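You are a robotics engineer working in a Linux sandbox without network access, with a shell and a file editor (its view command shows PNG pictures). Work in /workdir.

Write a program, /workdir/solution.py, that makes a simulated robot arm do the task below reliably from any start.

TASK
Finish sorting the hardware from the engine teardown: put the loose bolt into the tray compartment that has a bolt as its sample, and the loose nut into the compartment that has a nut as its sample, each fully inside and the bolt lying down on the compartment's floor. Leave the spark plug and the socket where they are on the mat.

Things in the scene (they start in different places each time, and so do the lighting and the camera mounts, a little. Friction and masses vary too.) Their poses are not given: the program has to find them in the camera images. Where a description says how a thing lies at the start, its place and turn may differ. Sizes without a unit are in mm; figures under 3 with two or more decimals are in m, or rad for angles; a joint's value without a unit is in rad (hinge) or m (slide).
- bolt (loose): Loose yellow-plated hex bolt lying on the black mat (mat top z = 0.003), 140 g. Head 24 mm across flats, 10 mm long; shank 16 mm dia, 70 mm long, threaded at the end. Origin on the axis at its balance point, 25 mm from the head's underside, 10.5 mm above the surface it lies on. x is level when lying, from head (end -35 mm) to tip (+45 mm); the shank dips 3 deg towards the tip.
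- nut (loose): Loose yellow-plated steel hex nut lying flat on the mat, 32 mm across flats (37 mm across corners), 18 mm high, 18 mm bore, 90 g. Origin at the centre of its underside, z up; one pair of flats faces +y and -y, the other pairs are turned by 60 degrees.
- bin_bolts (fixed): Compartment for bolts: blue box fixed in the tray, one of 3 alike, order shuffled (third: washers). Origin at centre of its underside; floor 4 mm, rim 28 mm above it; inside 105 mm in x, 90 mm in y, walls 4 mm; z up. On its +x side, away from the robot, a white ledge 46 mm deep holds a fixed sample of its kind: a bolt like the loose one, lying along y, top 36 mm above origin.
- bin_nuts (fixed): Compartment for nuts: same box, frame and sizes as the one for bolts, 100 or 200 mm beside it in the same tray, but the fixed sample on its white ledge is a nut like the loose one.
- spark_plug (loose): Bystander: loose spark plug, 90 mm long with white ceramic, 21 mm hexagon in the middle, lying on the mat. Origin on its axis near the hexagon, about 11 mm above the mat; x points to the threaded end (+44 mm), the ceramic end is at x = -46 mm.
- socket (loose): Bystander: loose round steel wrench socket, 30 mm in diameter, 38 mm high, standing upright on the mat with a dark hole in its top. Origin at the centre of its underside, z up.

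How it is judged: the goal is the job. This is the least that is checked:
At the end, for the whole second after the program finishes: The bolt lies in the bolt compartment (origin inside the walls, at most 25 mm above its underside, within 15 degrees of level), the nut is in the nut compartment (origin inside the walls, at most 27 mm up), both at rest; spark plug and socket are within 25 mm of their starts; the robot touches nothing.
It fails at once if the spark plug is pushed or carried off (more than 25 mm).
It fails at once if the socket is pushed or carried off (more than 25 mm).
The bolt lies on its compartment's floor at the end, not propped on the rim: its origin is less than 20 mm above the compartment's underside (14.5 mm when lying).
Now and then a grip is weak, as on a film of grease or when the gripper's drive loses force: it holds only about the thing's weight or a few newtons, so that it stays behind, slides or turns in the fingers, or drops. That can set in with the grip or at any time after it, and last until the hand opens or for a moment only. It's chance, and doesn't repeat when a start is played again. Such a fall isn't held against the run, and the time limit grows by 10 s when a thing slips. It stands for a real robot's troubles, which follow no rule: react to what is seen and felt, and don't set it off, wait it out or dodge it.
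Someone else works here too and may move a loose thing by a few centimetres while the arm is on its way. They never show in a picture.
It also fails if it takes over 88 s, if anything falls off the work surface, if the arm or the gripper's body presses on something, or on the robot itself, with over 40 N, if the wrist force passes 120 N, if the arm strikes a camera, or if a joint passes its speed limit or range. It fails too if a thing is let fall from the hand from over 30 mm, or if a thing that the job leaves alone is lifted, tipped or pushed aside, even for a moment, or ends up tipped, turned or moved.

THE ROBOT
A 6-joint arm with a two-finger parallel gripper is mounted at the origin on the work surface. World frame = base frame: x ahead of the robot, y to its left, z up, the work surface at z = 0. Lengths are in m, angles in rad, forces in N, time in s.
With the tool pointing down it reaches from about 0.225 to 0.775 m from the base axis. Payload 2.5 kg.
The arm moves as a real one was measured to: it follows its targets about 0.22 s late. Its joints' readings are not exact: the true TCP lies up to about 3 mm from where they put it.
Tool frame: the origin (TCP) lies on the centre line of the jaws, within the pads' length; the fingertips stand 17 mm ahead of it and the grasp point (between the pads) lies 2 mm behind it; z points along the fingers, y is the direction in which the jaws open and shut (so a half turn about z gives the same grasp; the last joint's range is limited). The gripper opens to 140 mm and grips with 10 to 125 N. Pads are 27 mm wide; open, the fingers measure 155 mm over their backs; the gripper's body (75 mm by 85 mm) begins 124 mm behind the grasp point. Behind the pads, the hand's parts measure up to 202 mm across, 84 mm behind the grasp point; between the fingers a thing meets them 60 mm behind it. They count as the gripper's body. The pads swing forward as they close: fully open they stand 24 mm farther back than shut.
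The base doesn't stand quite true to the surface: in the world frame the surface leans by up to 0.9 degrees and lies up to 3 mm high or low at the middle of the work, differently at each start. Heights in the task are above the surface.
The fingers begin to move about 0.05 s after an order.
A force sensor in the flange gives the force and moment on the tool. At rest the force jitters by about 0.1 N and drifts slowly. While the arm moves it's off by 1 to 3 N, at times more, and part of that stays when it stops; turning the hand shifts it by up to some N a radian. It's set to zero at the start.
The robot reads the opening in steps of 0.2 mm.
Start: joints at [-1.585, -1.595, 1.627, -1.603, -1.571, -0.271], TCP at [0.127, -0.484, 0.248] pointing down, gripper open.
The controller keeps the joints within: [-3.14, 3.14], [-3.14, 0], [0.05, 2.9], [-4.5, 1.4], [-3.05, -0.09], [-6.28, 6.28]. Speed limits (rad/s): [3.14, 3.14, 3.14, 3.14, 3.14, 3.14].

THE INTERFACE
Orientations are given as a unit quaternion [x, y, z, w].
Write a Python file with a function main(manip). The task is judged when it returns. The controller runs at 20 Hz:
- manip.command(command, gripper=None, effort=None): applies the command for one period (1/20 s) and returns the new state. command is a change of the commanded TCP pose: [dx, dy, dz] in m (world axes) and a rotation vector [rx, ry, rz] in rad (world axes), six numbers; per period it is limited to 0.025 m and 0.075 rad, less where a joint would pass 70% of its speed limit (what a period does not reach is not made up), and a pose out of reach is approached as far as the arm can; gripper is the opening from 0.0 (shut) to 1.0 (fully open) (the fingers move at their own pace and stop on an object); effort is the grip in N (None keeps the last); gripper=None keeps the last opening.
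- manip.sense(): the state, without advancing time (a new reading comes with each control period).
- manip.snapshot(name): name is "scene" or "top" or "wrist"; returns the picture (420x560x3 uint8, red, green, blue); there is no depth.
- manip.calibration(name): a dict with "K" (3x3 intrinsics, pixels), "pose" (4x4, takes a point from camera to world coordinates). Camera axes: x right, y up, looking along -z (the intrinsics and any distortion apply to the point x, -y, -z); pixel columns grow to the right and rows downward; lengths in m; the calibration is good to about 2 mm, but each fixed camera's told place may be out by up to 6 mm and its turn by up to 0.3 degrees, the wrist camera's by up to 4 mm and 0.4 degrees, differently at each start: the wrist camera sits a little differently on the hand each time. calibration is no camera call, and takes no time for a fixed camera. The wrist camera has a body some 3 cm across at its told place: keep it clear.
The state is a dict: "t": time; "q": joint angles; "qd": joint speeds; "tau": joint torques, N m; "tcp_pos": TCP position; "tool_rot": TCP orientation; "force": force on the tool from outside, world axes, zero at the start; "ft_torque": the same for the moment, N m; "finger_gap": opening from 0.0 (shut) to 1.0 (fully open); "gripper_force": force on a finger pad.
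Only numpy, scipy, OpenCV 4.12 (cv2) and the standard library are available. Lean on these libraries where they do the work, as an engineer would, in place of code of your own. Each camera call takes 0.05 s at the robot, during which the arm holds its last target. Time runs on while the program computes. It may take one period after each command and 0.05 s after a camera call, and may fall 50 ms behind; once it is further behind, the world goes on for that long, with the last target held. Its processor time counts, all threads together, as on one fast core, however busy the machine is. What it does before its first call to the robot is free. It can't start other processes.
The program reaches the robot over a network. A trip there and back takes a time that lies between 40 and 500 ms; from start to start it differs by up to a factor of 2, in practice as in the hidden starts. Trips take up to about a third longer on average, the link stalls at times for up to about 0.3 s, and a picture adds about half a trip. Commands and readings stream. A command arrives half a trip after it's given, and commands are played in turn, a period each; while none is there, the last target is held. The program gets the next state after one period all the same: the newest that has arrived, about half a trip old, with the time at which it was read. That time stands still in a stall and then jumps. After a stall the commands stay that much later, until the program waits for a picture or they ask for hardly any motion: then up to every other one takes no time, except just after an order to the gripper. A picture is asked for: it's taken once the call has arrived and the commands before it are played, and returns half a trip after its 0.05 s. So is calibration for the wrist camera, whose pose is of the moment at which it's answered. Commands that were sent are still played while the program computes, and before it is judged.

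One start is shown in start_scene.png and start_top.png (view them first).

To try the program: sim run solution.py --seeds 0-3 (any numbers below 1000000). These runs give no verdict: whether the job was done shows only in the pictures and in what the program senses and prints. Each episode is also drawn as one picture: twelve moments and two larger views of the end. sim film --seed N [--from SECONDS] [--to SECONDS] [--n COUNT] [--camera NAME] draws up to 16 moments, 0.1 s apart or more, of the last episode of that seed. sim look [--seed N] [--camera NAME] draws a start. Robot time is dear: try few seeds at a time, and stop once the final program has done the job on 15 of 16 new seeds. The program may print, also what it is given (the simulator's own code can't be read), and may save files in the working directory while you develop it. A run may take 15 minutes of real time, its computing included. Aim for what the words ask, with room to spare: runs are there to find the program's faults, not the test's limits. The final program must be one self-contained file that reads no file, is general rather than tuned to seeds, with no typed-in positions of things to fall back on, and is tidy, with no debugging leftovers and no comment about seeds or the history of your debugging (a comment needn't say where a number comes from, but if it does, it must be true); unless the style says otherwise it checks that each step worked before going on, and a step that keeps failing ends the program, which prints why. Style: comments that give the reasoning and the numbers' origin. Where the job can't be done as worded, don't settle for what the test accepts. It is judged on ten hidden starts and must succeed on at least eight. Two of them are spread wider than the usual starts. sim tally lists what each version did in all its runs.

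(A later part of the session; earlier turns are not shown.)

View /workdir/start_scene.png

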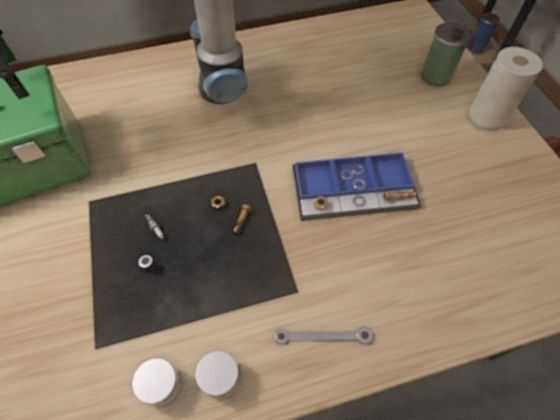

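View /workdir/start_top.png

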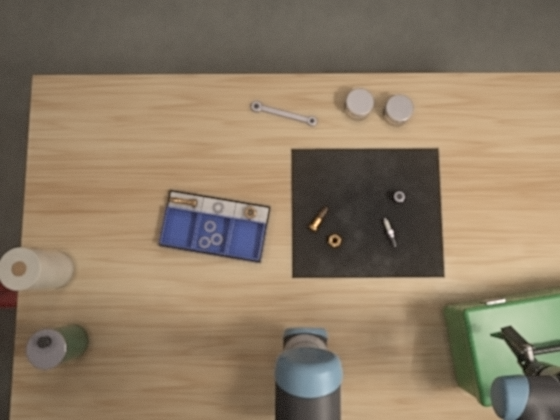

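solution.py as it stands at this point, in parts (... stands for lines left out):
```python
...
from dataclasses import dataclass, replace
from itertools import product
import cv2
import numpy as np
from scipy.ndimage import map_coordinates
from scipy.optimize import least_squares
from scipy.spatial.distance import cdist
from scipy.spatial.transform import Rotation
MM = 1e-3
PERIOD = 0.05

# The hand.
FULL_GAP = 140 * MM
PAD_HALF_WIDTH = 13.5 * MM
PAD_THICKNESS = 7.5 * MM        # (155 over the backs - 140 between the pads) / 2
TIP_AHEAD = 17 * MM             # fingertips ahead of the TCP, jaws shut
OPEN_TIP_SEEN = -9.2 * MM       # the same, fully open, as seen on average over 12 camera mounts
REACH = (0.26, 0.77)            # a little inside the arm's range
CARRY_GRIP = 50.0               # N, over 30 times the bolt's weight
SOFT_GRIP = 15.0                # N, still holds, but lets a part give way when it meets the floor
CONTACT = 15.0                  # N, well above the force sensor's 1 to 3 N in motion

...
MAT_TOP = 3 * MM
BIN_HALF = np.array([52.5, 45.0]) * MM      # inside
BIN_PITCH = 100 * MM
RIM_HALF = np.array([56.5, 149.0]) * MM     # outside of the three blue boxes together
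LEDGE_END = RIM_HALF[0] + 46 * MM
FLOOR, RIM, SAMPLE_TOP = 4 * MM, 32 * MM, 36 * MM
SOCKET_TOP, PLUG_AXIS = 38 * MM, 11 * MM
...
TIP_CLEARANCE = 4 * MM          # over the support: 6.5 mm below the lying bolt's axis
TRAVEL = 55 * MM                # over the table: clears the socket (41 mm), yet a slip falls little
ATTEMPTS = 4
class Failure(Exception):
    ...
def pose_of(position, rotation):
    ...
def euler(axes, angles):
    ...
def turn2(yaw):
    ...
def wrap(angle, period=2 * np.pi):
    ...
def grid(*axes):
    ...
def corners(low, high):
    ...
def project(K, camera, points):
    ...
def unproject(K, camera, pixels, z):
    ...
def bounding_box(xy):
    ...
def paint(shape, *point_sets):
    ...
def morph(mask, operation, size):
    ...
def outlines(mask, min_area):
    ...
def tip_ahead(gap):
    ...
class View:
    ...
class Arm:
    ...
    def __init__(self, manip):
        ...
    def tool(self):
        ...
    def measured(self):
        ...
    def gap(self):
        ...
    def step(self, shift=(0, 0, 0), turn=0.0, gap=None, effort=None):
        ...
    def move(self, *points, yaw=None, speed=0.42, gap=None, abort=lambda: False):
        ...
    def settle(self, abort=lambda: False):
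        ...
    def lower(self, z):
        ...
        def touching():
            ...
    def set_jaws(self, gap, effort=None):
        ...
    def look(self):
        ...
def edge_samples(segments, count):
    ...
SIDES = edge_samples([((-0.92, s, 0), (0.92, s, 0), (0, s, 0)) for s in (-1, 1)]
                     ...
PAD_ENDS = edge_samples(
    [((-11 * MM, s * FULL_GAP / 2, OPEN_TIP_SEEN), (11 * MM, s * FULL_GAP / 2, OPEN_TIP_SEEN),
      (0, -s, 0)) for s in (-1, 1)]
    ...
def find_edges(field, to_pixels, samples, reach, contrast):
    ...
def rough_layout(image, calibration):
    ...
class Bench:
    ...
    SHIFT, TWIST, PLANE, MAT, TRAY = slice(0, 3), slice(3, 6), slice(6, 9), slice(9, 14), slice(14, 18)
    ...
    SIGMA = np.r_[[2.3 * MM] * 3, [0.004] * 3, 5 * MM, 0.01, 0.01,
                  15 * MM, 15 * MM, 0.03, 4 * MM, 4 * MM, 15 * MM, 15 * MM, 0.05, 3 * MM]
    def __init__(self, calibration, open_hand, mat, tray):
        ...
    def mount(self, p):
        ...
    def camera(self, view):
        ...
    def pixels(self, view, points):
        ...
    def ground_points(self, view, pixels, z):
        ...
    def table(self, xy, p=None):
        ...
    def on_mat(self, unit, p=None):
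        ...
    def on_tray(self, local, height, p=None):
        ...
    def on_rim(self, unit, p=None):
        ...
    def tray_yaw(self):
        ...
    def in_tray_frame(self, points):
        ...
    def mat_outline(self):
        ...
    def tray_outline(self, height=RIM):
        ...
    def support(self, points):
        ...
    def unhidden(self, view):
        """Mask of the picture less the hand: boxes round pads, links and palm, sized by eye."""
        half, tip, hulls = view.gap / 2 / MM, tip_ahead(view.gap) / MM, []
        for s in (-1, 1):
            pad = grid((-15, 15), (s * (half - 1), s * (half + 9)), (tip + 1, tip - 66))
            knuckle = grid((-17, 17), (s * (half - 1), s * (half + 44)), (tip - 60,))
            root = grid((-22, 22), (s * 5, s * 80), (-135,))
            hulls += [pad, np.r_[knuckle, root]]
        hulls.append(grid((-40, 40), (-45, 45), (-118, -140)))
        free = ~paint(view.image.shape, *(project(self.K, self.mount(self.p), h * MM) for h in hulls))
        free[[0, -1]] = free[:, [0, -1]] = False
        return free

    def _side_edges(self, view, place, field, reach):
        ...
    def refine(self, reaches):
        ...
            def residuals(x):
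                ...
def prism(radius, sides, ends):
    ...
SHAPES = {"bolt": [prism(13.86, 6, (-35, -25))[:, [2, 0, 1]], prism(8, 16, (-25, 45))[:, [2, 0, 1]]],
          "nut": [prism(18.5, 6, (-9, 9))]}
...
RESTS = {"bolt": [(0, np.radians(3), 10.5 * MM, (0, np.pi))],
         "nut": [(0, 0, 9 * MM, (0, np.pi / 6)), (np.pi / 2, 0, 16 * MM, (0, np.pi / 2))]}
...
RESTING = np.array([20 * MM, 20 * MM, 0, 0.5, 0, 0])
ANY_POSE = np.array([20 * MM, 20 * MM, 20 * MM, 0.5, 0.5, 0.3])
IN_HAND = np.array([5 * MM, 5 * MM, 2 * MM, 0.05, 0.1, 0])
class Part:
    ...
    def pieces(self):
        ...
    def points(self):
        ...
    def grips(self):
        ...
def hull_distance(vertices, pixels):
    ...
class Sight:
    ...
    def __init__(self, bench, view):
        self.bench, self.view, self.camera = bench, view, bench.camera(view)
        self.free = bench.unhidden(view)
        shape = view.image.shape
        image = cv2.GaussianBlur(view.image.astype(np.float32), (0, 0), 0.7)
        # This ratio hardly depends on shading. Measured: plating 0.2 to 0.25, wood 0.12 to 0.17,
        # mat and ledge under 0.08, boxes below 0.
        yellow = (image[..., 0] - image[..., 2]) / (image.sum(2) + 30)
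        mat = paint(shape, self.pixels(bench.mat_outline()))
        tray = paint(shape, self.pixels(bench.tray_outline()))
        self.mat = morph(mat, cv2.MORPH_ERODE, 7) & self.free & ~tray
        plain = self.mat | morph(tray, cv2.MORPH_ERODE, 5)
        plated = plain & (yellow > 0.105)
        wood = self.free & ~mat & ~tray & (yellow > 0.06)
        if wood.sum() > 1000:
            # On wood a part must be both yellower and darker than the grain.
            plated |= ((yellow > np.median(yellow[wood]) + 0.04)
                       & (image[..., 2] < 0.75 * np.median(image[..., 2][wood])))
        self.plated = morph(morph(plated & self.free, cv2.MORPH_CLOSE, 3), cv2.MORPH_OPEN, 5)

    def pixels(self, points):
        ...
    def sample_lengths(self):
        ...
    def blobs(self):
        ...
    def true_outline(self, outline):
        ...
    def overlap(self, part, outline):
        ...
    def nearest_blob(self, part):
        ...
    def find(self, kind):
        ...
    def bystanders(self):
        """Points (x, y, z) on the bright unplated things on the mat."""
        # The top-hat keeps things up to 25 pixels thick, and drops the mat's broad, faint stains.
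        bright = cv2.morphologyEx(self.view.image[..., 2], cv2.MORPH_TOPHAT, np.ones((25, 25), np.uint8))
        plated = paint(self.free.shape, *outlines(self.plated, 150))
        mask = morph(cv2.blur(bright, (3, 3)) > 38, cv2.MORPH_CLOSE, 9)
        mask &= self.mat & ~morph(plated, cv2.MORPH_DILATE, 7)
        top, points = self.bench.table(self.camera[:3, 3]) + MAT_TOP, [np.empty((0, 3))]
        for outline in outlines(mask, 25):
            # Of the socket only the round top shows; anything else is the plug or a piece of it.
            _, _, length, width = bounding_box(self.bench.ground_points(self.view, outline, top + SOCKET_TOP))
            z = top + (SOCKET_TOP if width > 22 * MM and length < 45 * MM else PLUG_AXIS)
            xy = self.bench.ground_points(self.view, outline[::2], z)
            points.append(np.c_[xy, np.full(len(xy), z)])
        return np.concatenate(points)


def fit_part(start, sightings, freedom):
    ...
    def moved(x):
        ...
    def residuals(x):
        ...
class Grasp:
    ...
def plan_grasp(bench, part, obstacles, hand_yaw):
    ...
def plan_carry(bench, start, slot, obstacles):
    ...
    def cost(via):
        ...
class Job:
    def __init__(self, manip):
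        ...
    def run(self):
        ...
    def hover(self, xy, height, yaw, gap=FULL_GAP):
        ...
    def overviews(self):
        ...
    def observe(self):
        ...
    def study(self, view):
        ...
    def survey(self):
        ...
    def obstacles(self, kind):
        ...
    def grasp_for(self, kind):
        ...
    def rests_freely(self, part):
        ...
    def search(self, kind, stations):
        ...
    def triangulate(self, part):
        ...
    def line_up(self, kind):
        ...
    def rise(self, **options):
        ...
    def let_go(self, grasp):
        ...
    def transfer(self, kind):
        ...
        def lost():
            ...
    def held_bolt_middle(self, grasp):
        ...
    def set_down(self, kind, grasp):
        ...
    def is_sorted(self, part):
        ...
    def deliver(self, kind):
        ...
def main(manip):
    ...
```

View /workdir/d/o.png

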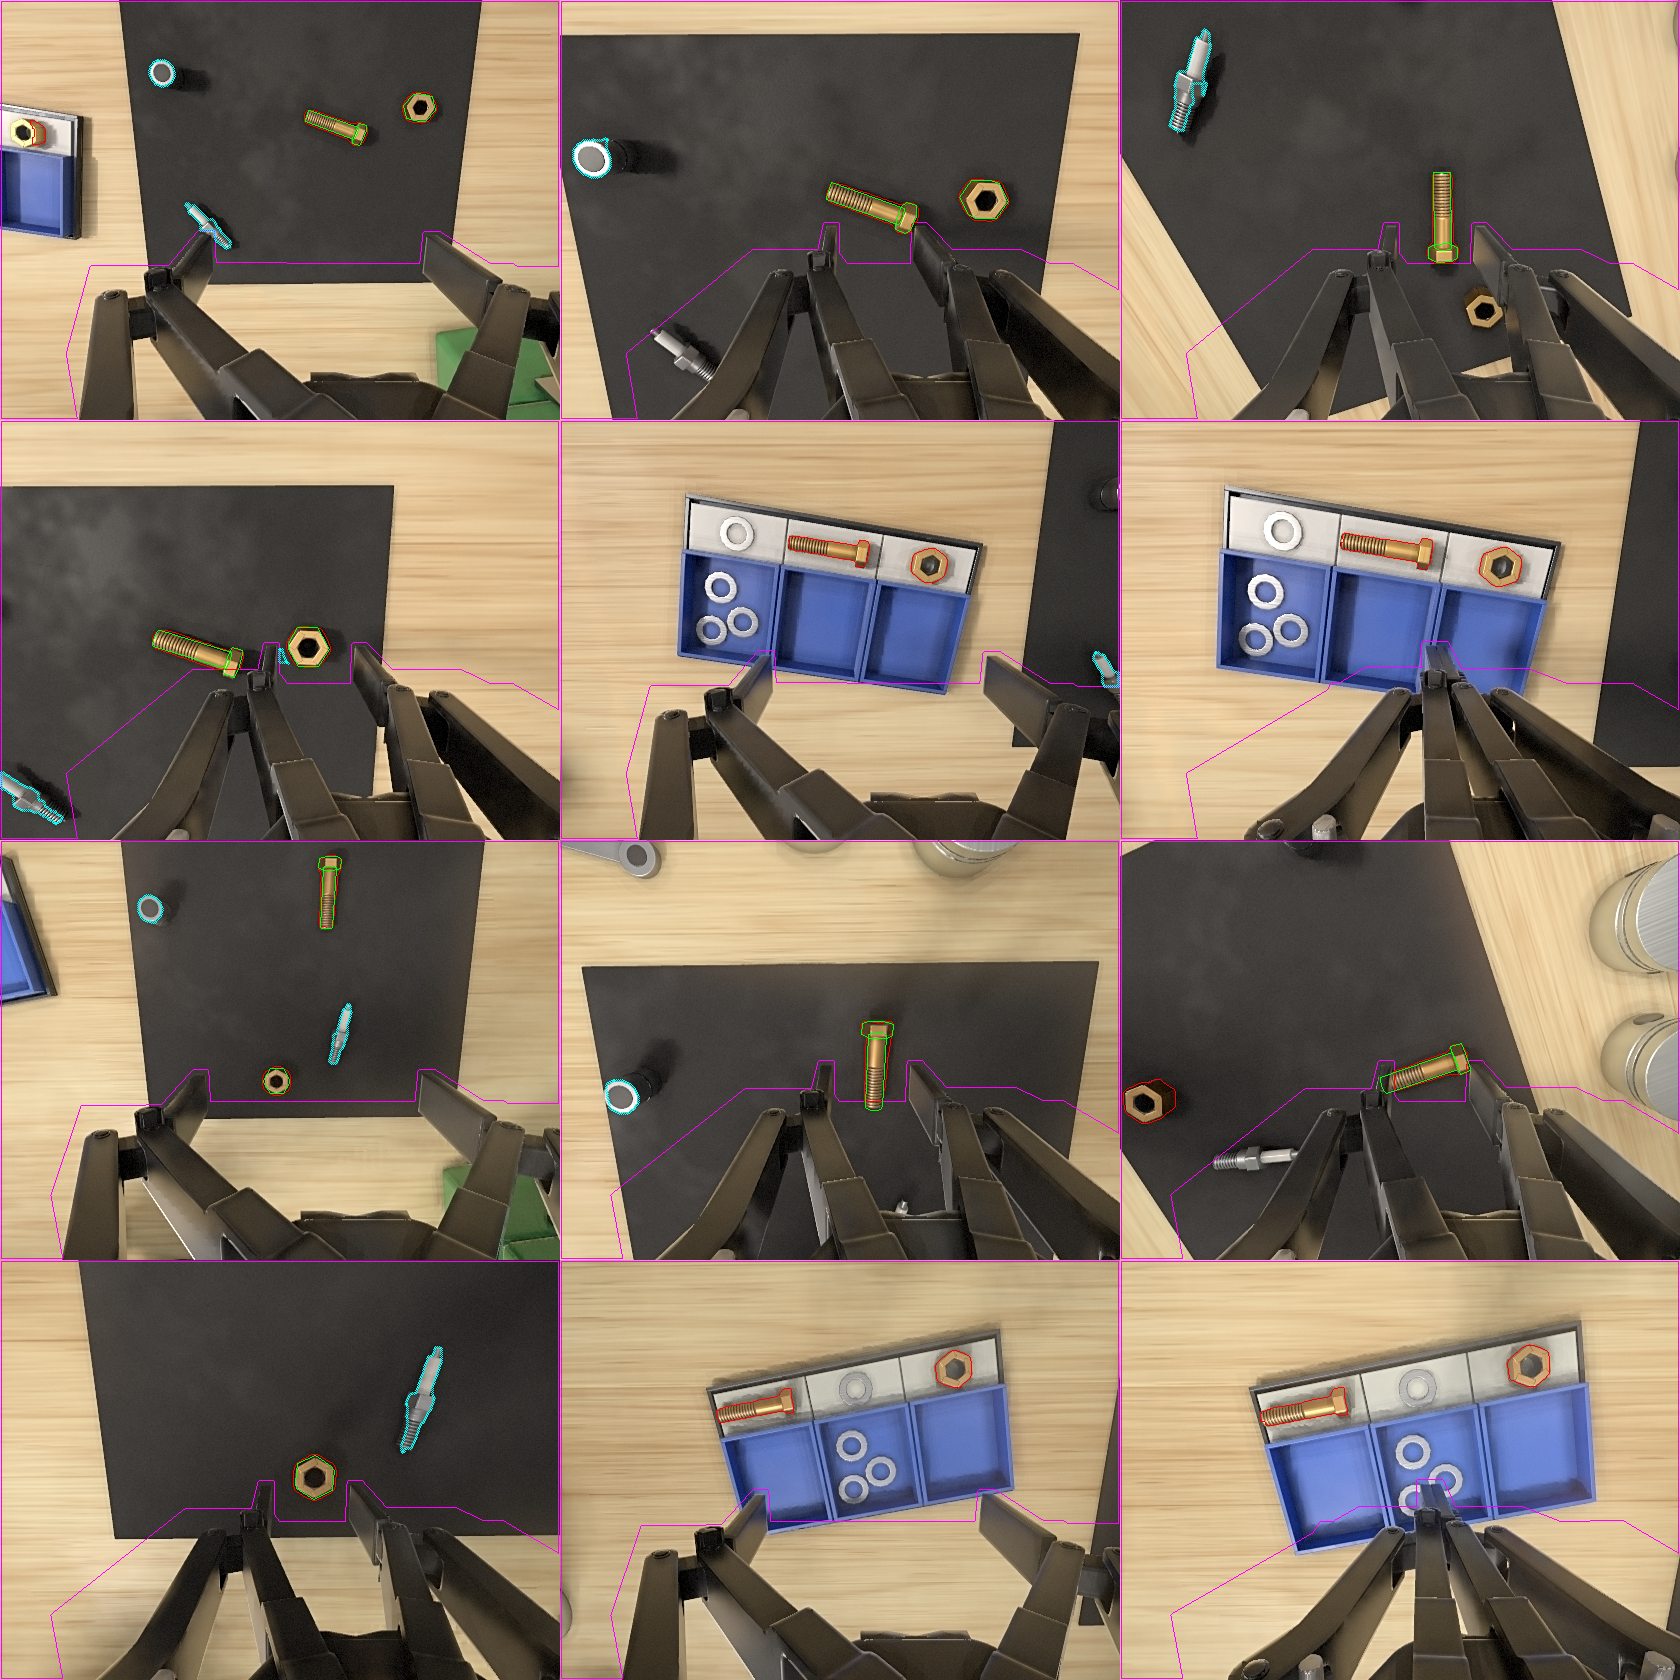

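```bash
cd /workdir; python3 - <<'E'
s=open('solution.py').read()
def rep(a,b):
    global s
    assert s.count(a)==1,a
    s=s.replace(a,b)
rep("grid((-40, 40), (-45, 45), (-118, -140))","grid((-40, 12), (-45, 45), (-126, -140))")
rep("(s * 5, s * 80), (-135,))","(s * 5, s * 62), (-135,))")
rep("image = cv2.GaussianBlur(view.image.astype(np.float32), (0, 0), 0.7)\n","image = view.image.astype(np.float32)\n")
rep("yellow = (image[..., 0] - image[..., 2]) / (image.sum(2) + 30)","yellow = cv2.GaussianBlur((image[..., 0] - image[..., 2]) / (image.sum(2) + 30), (0, 0), 0.7)")
rep("plated = plain & (yellow > 0.105)","plated = plain & (yellow > np.where(image[..., 0] > 240, 0.08, 0.12))     # glints are paler")
rep("""        bright = cv2.morphologyEx(self.view.image[..., 2], cv2.MORPH_TOPHAT, np.ones((25, 25), np.uint8))
""","""        if not self.mat.any():
            return np.empty((0, 3))
        blue = self.view.image[..., 2]
        bright = cv2.morphologyEx(blue, cv2.MORPH_TOPHAT, np.ones((25, 25), np.uint8))
        bright = (cv2.blur(bright, (3, 3)) > 38) & (cv2.blur(blue, (3, 3)) > np.median(blue[self.mat]) + 25)
""")
rep("""        # The top-hat keeps things up to 25 pixels thick, and drops the mat's broad, faint stains.
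        if not self.mat.any():
            return np.empty((0, 3))
""","""        if not self.mat.any():
            return np.empty((0, 3))
        # The top-hat keeps things up to 25 pixels thick, and drops the mat's broad, faint stains.
""")
rep("mask = morph(cv2.blur(bright, (3, 3)) > 38, cv2.MORPH_CLOSE, 9)\n        mask &= self.mat & ~morph(plated, cv2.MORPH_DILATE, 7)","mask = morph(bright & self.mat & ~morph(plated, cv2.MORPH_DILATE, 7), cv2.MORPH_CLOSE, 9)")
rep("TIP_AHEAD = 17 * MM ","TIP_AHEAD = 20 * MM ")
open('solution.py','w').write(s)
E
cat > show.py <<'E'
from solution import *
import pickle,sys
R=pickle.load(open(sys.argv[1],'rb'))
V=[View(*v[:3]) for v in R['views']]
b=Bench(R['cal_wrist'],V[0],*rough_layout(R['top'],R['cal_top']))
ev={e[0]:e for e in R['ev']}; ims=[]
if ev: b.p=ev[min(ev)][1]
else: b.views=V[1:4]; b.refine([22,12,6,3])
a=int(sys.argv[2]) if len(sys.argv)>2 else 1
for i,v in list(enumerate(V))[a:a+12]:
    if i in ev: b.p=ev[i][1]
    s=Sight(b,v);im=v.image.copy();ps=[s.find(k) for k in('bolt','nut')];by=s.bystanders()
    cv2.drawContours(im,outlines(s.free,1),-1,(255,0,255),1);cv2.drawContours(im,outlines(s.plated,1),-1,(255,0,0),1)
    for p in ps:
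        if p:
            for q in p.pieces(): cv2.polylines(im,[cv2.convexHull(s.pixels(q).round().astype(np.int32))],True,(0,255,0))
    for u in s.pixels(by): cv2.circle(im,tuple(u.round().astype(int).tolist()),1,(0,255,255))
    cv2.putText(im,'%d t=%.1f '%(i,R['views'][i][3])+' '.join('%s %.2f'%(p.kind,p.match) for p in ps if p),(5,410),0,.6,(255,255,0),2)
    ims.append(im[...,::-1])
while len(ims)%3: ims.append(ims[0]*0)
cv2.imwrite('d/o.png',np.vstack([np.hstack(ims[i:i+3]) for i in range(0,len(ims),3)]))
E
. mk.sh; mk 1 {}; sim run dev.py --seeds 0-3
```

```text
seed 0: stopped at 88.00 s: out of time (88.0 s, 0.72 s of it while the program computed)
  peaks (forces smoothed over 0.04 s; joint_speed as a share of its limit): {'wrist_N': 49.41, 'joint_speed': 0.51}
  printed:
      t=10.9 nut [ 0.5346 -0.1721  0.0142] match 0.91 yaw 0.22 open 56 score 29.4 tip-support 4.2
      TOUCH mat xy [ 0.5346 -0.1721] yaw 0.22 margin 7.33 true tip - predicted support at contact -1.04 tray dz 1.5
      t=33.3 found nut [0.4832 0.3498 0.019 ] in bin [0.2853 0.0062] h 14.5 match 0.85 zaxis [0. 0. 1.]
    The nut is in its compartment at 33.3 s.
      t=36.3 bolt [ 0.4769 -0.1344  0.0159] match 0.89 yaw 0.75 open 40 score 29.7 tip-support 4.2
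      TOUCH mat xy [ 0.4769 -0.1344] yaw 0.75 margin 7.33 true tip - predicted support at contact -2.09 tray dz 0.7
    The jaws stopped at 12.2 mm, which is not the bolt.
      t=48.6 found bolt [ 0.479  -0.1322  0.0159] in bin [  86.5352 -374.458 ] h 13.4 match 0.86 zaxis [-0.0523 -0.      0.9986]
    The bolt is not in place yet.
      t=50.3 bolt [ 0.477  -0.1346  0.0159] match 0.90 yaw 0.76 open 40 score 29.7 tip-support 4.2
      TOUCH mat xy [ 0.477  -0.1346] yaw 0.76 margin 7.33 true tip - predicted support at contact -2.09 tray dz 0.8
    The jaws stopped at 12.2 mm, which is not the bolt.
      t=62.8 found bolt [ 0.4792 -0.1324  0.0159] in bin [  87.1188 -374.5403] h 13.4 match 0.85 zaxis [-0.0523  0.      0.9986]
    The bolt is not in place yet.
      t=64.5 bolt [ 0.4773 -0.1348  0.016 ] match 0.90 yaw 0.76 open 40 score 29.8 tip-support 4.2
      TOUCH mat xy [ 0.4773 -0.1348] yaw 0.76 margin 7.32 true tip - predicted support at contact -2.08 tray dz 0.6
    The jaws stopped at 12.2 mm, which is not the bolt.
      t=77.3 found bolt [ 0.4795 -0.1326  0.016 ] in bin [  87.5912 -374.6074] h 13.4 match 0.86 zaxis [-0.0523  0.      0.9986]
    The bolt is not in place yet.
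      t=78.9 bolt [ 0.4774 -0.1351  0.0161] match 0.90 yaw 0.76 open 40 score 29.8 tip-support 4.2
      TOUCH mat xy [ 0.4774 -0.1351] yaw 0.76 margin 7.34 true tip - predicted support at contact -2.09 tray dz 0.4
    d/run_20183153.pkl
seed 1: ran (72.84 s, 0.64 s of it while the program computed)
  peaks (forces smoothed over 0.04 s; joint_speed as a share of its limit): {'wrist_N': 3.87, 'joint_speed': 0.28}
  printed:
      t=12.7 bolt [ 0.6448 -0.2318  0.0133] match 0.84 yaw -0.03 open 40 score 29.4 tip-support 4.4
      TOUCH mat xy [ 0.6448 -0.2318] yaw -0.03 margin 7.20 true tip - predicted support at contact -1.68 tray dz 5.5
    The jaws stopped at 12.2 mm, which is not the bolt.
      t=25.8 found bolt [ 0.6484 -0.232   0.0133] in bin [  -5.8513 -647.938 ] h 13.4 match 0.89 zaxis [-0.0523  0.      0.9986]
    The bolt is not in place yet.
      t=27.8 bolt [ 0.6443 -0.2323  0.0133] match 0.87 yaw -0.02 open 40 score 29.5 tip-support 4.4
      TOUCH mat xy [ 0.6443 -0.2323] yaw -0.02 margin 7.20 true tip - predicted support at contact -1.70 tray dz 4.8
    The jaws stopped at 12.2 mm, which is not the bolt.
      t=40.9 found bolt [ 0.6482 -0.2324  0.0132] in bin [  -6.2522 -648.2536] h 13.4 match 0.88 zaxis [-0.0523  0.      0.9986]
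    The bolt is not in place yet.
      t=42.9 bolt [ 0.645  -0.2332  0.0132] match 0.85 yaw -0.03 open 40 score 29.5 tip-support 4.4
      TOUCH mat xy [ 0.645  -0.2332] yaw -0.03 margin 7.18 true tip - predicted support at contact -1.70 tray dz 4.6
    The jaws stopped at 12.2 mm, which is not the bolt.
      t=56.1 found bolt [ 0.6485 -0.2333  0.0132] in bin [  -6.08   -649.1901] h 13.4 match 0.90 zaxis [-0.0523 -0.      0.9986]
    The bolt is not in place yet.
      t=58.2 bolt [ 0.6447 -0.2337  0.0132] match 0.86 yaw -0.02 open 40 score 29.5 tip-support 4.4
      TOUCH mat xy [ 0.6447 -0.2337] yaw -0.02 margin 7.19 true tip - predicted support at contact -1.72 tray dz 4.5
    The jaws stopped at 12.2 mm, which is not the bolt.
      t=71.3 found bolt [ 0.6482 -0.2338  0.0131] in bin [  -6.4648 -649.6296] h 13.4 match 0.89 zaxis [-0.0523 -0.      0.9986]
    The bolt is not in place yet.
    Stopped: the bolt is still not in its compartment after 4 tries.
    d/run_20164578.pkl
seed 2: ran (10.27 s)
  peaks (forces smoothed over 0.04 s; joint_speed as a share of its limit): {'wrist_N': 1.54, 'joint_speed': 0.33}
  printed:
    Stopped: the wrist camera shows too little of the fingertips, mat or tray.
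    d/run_20092199.pkl
seed 3: stopped at 88.00 s: out of time (88.0 s, 0.51 s of it while the program computed)
  peaks (forces smoothed over 0.04 s; joint_speed as a share of its limit): {'wrist_N': 50.98, 'joint_speed': 0.59}; upsets: ['bolt was moved 25 mm at 2.9 s']
  printed:
      t=12.1 nut [ 0.6644 -0.2168  0.0111] match 0.93 yaw -0.23 open 56 score 29.3 tip-support 4.4
      TOUCH mat xy [ 0.6644 -0.2168] yaw -0.23 margin 7.22 true tip - predicted support at contact -0.79 tray dz 5.7
    The jaws stopped at 29.0 mm, which is not the nut.
      t=25.1 found nut [ 0.6655 -0.2174  0.011 ] in bin [ 217.4703 -456.8207] h 11.8 match 0.83 zaxis [0. 0. 1.]
    The nut is not in place yet.
      t=27.1 nut [ 0.6639 -0.2175  0.0108] match 0.92 yaw -0.27 open 56 score 29.4 tip-support 4.3
      TOUCH mat xy [ 0.6639 -0.2175] yaw -0.27 margin 7.20 true tip - predicted support at contact -0.80 tray dz 5.9
      t=49.2 found nut [0.4294 0.2298 0.0109] in bin [ 0.4636 -0.5532] h 17.9 match 0.86 zaxis [0. 0. 1.]
    The nut is in its compartment at 49.2 s.
      t=52.3 bolt [ 0.5258 -0.2091  0.0112] match 0.92 yaw 1.34 open 40 score 29.3 tip-support 4.5
      TOUCH mat xy [ 0.5258 -0.2091] yaw 1.34 margin 7.21 true tip - predicted support at contact -1.60 tray dz 1.5
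    The jaws stopped at 12.1 mm, which is not the bolt.
      t=65.3 found bolt [ 0.526  -0.2059  0.0113] in bin [  80.2043 -339.2304] h 13.3 match 0.90 zaxis [-0.0523  0.      0.9986]
    The bolt is not in place yet.
      t=67.2 bolt [ 0.5256 -0.2089  0.0113] match 0.90 yaw 1.34 open 40 score 29.3 tip-support 4.5
      TOUCH mat xy [ 0.5256 -0.2089] yaw 1.34 margin 7.20 true tip - predicted support at contact -1.58 tray dz 0.4
    The jaws stopped at 12.1 mm, which is not the bolt.
      t=80.2 found bolt [ 0.5258 -0.2058  0.0113] in bin [  80.1089 -338.9375] h 13.3 match 0.88 zaxis [-0.0523  0.      0.9986]
    The bolt is not in place yet.
      t=82.1 bolt [ 0.5254 -0.2087  0.0112] match 0.91 yaw 1.34 open 40 score 29.3 tip-support 4.6
    d/run_20177187.pkl
seed 0 drawn, picture: /workdir/pics/film_18_0.png
seed 1 drawn, picture: /workdir/pics/film_18_1.png
seed 2 drawn, picture: /workdir/pics/film_18_2.png
seed 3 drawn, picture: /workdir/pics/film_18_3.png
4 run
```

```bash
cd /workdir; python3 show.py d/run_20183153.pkl; cp d/o.png d/o1.png; python3 - <<'E'
import pickle,numpy as np,cv2
np.set_printoptions(precision=2,suppress=True,linewidth=170)
for f in('d/run_20183153.pkl','d/run_20177187.pkl'):
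    R=pickle.load(open(f,'rb'));L=np.array(R['log']);L[:,[1,2,3,7]]*=1e3
    i=np.abs(L[:,6]).argmax();print(L[i-24:i+14:2])
    j=np.argmax(L[:,8]>5);print(L[j-6:j+12])
    for e in R['ev']:print(e[0],e[1][[0,1,2,3,4,5,6,7,8,17]]*1e3)
R=pickle.load(open('d/run_20092199.pkl','rb'))
cv2.imwrite('d/o2.png',np.vstack([np.hstack([v[0] for v in R['views'][i:i+2]]) for i in(0,2)])[...,::-1])
E
```

View /workdir/d/o1.png

View /workdir/d/o2.png

```text
[[ 29.31 482.33 350.02  75.86  -9.95  -3.67  -0.16  29.14  48.96]
 [ 29.4  482.32 350.01  71.3   -9.93  -3.79  -0.53  29.14  48.96]
 [ 29.5  482.35 350.03  64.7  -10.13  -2.94  -0.33  29.14  48.96]
 [ 29.59 482.32 350.01  57.92 -10.43  -3.3   -1.16  29.14  48.96]
 [ 29.71 482.26 349.98  49.87  -9.19  -3.47  -1.54  29.14  48.95]
 [ 29.81 482.24 349.98  44.9   -9.68  -2.6   -0.91  29.14  48.95]
 [ 29.91 482.19 349.95  41.88  -9.64  -3.11  -1.41  29.14  48.95]
 [ 30.01 482.21 349.97  39.93  -9.32  -3.45  -0.81  29.14  48.95]
 [ 30.11 482.42 350.03  38.61 -12.95  -5.72  13.99  29.14  50.17]
 [ 30.15 482.69 350.16  38.5  -14.76  -6.28  20.64  29.14  50.71]
 [ 30.15 482.69 350.16  38.5  -14.76  -6.28  20.64  29.14  50.71]
 [ 30.4  483.78 350.65  38.12 -20.63  -9.04  46.09  29.14  52.88]
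 [ 30.5  483.92 350.72  38.08 -20.91  -9.31  47.98  29.14  53.04]
 [ 30.61 483.84 350.67  38.27 -14.8   -6.62  32.25  29.14  51.7 ]
 [ 30.71 483.51 350.51  38.66  -7.66  -2.72   6.61  29.14  49.55]
 [ 30.81 482.41 350.05  38.99  -9.7   -3.46  -0.64  29.14  48.95]
 [ 30.91 482.26 349.99  39.67  -9.68  -3.74  -0.48  29.14  48.95]
 [ 31.01 482.25 349.98  40.1   -9.37  -3.69  -0.91  29.14  48.95]
 [ 31.1  482.24 349.98  40.28  -9.65  -3.66  -0.52  29.14  48.95]]
[[  20.26  534.63 -172.15   28.85  -10.97   -6.58   -0.29   55.95    0.  ]
 [  20.3   534.63 -172.14   28.87  -11.13   -6.82   -0.17   53.63    0.  ]
 [  20.35  534.63 -172.14   28.89  -11.06   -6.77   -0.39   48.98    0.  ]
 [  20.41  534.63 -172.14   28.91  -11.29   -6.55   -0.31   43.24    0.  ]
 [  20.45  534.63 -172.14   28.92  -11.02   -6.85   -0.32   39.68    0.  ]
 [  20.5   534.63 -172.14   28.92  -10.85   -7.     -0.34   35.03    0.15]
 [  20.56  534.7  -172.06   29.04  -15.28   -4.01   12.83   30.07   33.53]
 [  20.59  534.73 -172.08   29.24  -14.07   -4.49   10.7    29.14   49.81]
 [  20.64  534.72 -172.07   29.28  -13.53   -5.08    7.     29.14   49.13]
 [  20.7   534.72 -172.07   29.29  -13.6    -4.68    6.8    29.14   49.12]
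 [  20.76  534.73 -172.07   29.29  -13.24   -4.82    6.83   29.14   49.12]
 [  20.81  534.73 -172.07   29.29  -13.73   -4.75    6.69   29.14   49.12]
 [  20.86  534.73 -172.07   29.29  -13.48   -4.91    6.92   29.14   49.12]
 [  20.91  534.73 -172.07   29.29  -13.56   -4.66    6.81   29.14   49.12]
 [  20.94  534.73 -172.07   29.29  -13.52   -4.94    6.85   29.14   49.12]
 [  21.    534.73 -172.07   29.29  -13.73   -4.85    6.89   29.14   49.12]
 [  21.06  534.73 -172.07   29.29  -13.57   -4.89    6.91   29.14   49.12]
 [  21.11  534.72 -172.07   29.3   -13.23   -5.13    6.07   29.14   49.07]]
4 [ 0.36 -1.2   0.17 -6.23  7.81  3.77  2.19  5.03  4.59  1.47]
5 [ 0.31 -1.19  0.16 -6.21  8.02  3.83  2.11  5.46  4.74  1.62]
6 [ 0.66 -1.04  0.27 -5.7   6.3   4.29  2.3   3.75  5.92  0.73]
7 [ 0.98 -1.06  0.42 -5.84  4.52  4.41  2.31  2.61  5.5   0.72]
8 [ 1.   -1.02  0.41 -5.72  4.47  4.63  2.24  2.34  5.55  0.76]
9 [ 1.12 -1.05  0.47 -5.87  3.76  4.63  2.26  1.89  5.32  0.77]
10 [ 1.1  -0.99  0.45 -5.65  3.94  4.83  2.33  2.35  5.67  0.63]
11 [ 1.17 -1.    0.48 -5.74  3.57  4.92  2.34  2.18  5.54  0.6 ]
12 [ 1.14 -0.95  0.46 -5.57  3.7   5.09  2.42  2.64  5.9   0.43]
[[ 44.87 428.78 229.79  61.77  -2.75  -0.56  -0.85  29.14  48.95]
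 [ 44.98 428.86 229.81  55.24  -3.05  -0.11  -1.07  29.14  48.95]
 [ 45.08 428.85 229.81  47.95  -2.4   -0.25  -0.83  29.14  48.95]
 [ 45.17 428.77 229.78  41.07  -2.02  -0.07  -1.43  29.14  48.96]
 [ 45.27 428.74 229.78  36.63  -2.07   0.32  -1.51  29.14  48.96]
 [ 45.38 428.69 229.76  33.62  -2.04   0.62  -1.2   29.14  48.96]
 [ 45.47 428.71 229.77  32.08  -2.45   0.22  -0.93  29.14  48.96]
 [ 45.55 428.72 229.77  30.9   -2.28  -0.19  -1.1   29.14  48.96]
 [ 45.67 428.77 229.79  29.27  -5.63  -0.81  11.69  29.14  49.98]
 [ 45.77 429.56 229.95  29.07 -10.09  -1.84  29.32  29.14  51.43]
 [ 45.87 430.07 230.07  28.94 -12.64  -2.62  41.23  29.14  52.4 ]
 [ 45.96 430.38 230.14  28.87 -14.29  -3.06  46.77  29.3   52.89]
 [ 46.05 430.54 230.18  28.83 -14.98  -3.39  49.39  29.3   53.11]
 [ 46.16 430.51 230.17  28.92 -11.4   -2.31  39.4   29.14  52.34]
 [ 46.27 430.1  230.08  29.32  -0.76   0.53   6.27  29.14  49.6 ]
 [ 46.35 429.05 229.84  29.53  -2.77   0.28  -1.7   29.14  48.95]
 [ 46.48 428.75 229.78  30.4   -1.83  -0.41  -1.38  29.14  48.95]
 [ 46.57 428.73 229.78  30.79  -2.2   -0.31  -1.65  29.14  48.95]
 [ 46.67 428.74 229.78  31.    -1.95  -0.23  -1.4   29.14  48.95]]
[[  21.74  664.38 -216.84   25.98   -1.55   -0.22   -0.67   55.95    0.  ]
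 [  21.8   664.38 -216.84   25.99   -1.68   -0.23   -0.8    52.08    0.  ]
 [  21.85  664.38 -216.83   26.01   -1.55   -0.18   -0.64   47.43    0.  ]
 [  21.9   664.38 -216.84   26.01   -1.57   -0.12   -0.8    42.78    0.  ]
 [  21.94  664.38 -216.84   26.01   -1.76    0.14   -0.55   38.59    0.  ]
 [  21.99  664.39 -216.82   26.02   -1.34    1.4    -0.33   33.95    0.98]
 [  22.05  664.51 -216.76   26.27   -3.45    1.64    2.83   29.76   36.74]
 [  22.1   664.55 -216.78   26.43   -3.13    1.2     4.57   28.98   49.38]
 [  22.14  664.54 -216.79   26.42   -3.04    1.11    3.57   28.98   49.29]
 [  22.2   664.55 -216.78   26.42   -3.17    1.38    3.63   28.98   49.29]
 [  22.24  664.55 -216.78   26.42   -2.84    1.19    3.49   28.98   49.29]
 [  22.29  664.55 -216.79   26.43   -3.19    1.1     3.88   28.98   49.29]
 [  22.35  664.55 -216.78   26.42   -3.05    1.2     3.87   28.98   49.29]
 [  22.4   664.55 -216.78   26.42   -3.18    1.16    3.64   28.98   49.29]
 [  22.44  664.55 -216.78   26.42   -2.93    1.27    3.56   28.98   49.29]
 [  22.5   664.55 -216.78   26.42   -2.8     1.22    3.6    28.98   49.29]
 [  22.54  664.55 -216.78   26.42   -3.08    1.36    3.83   28.98   49.29]
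 [  22.6   664.55 -216.78   26.42   -3.01    1.14    3.83   28.98   49.29]]
4 [-2.15 -0.52  1.5  -5.98  7.82  0.82 -3.53 20.35 -5.64  5.74]
5 [-2.13 -0.55  1.53 -6.27  7.54  1.23 -3.5  19.59 -5.42  5.5 ]
6 [-2.11 -0.63  1.54 -6.47  7.58  0.78 -3.65 19.58 -5.89  5.86]
7 [-1.92 -0.06  1.51 -4.36  6.66  2.25 -3.38 18.95 -3.91  5.06]
8 [-1.3   0.32  1.66 -3.23  3.78  3.91 -2.05 16.19  0.11  1.52]
9 [-1.21  0.34  1.69 -3.33  3.46  4.5  -2.   16.    1.36  0.9 ]
10 [-1.19  0.41  1.67 -3.14  3.47  4.92 -1.94 16.15  2.35  0.44]
11 [-1.18  0.4   1.68 -3.29  3.5   5.19 -1.98 16.23  2.67  0.33]
12 [-1.16  0.43  1.67 -3.24  3.51  5.4  -1.99 16.33  3.03  0.19]
```

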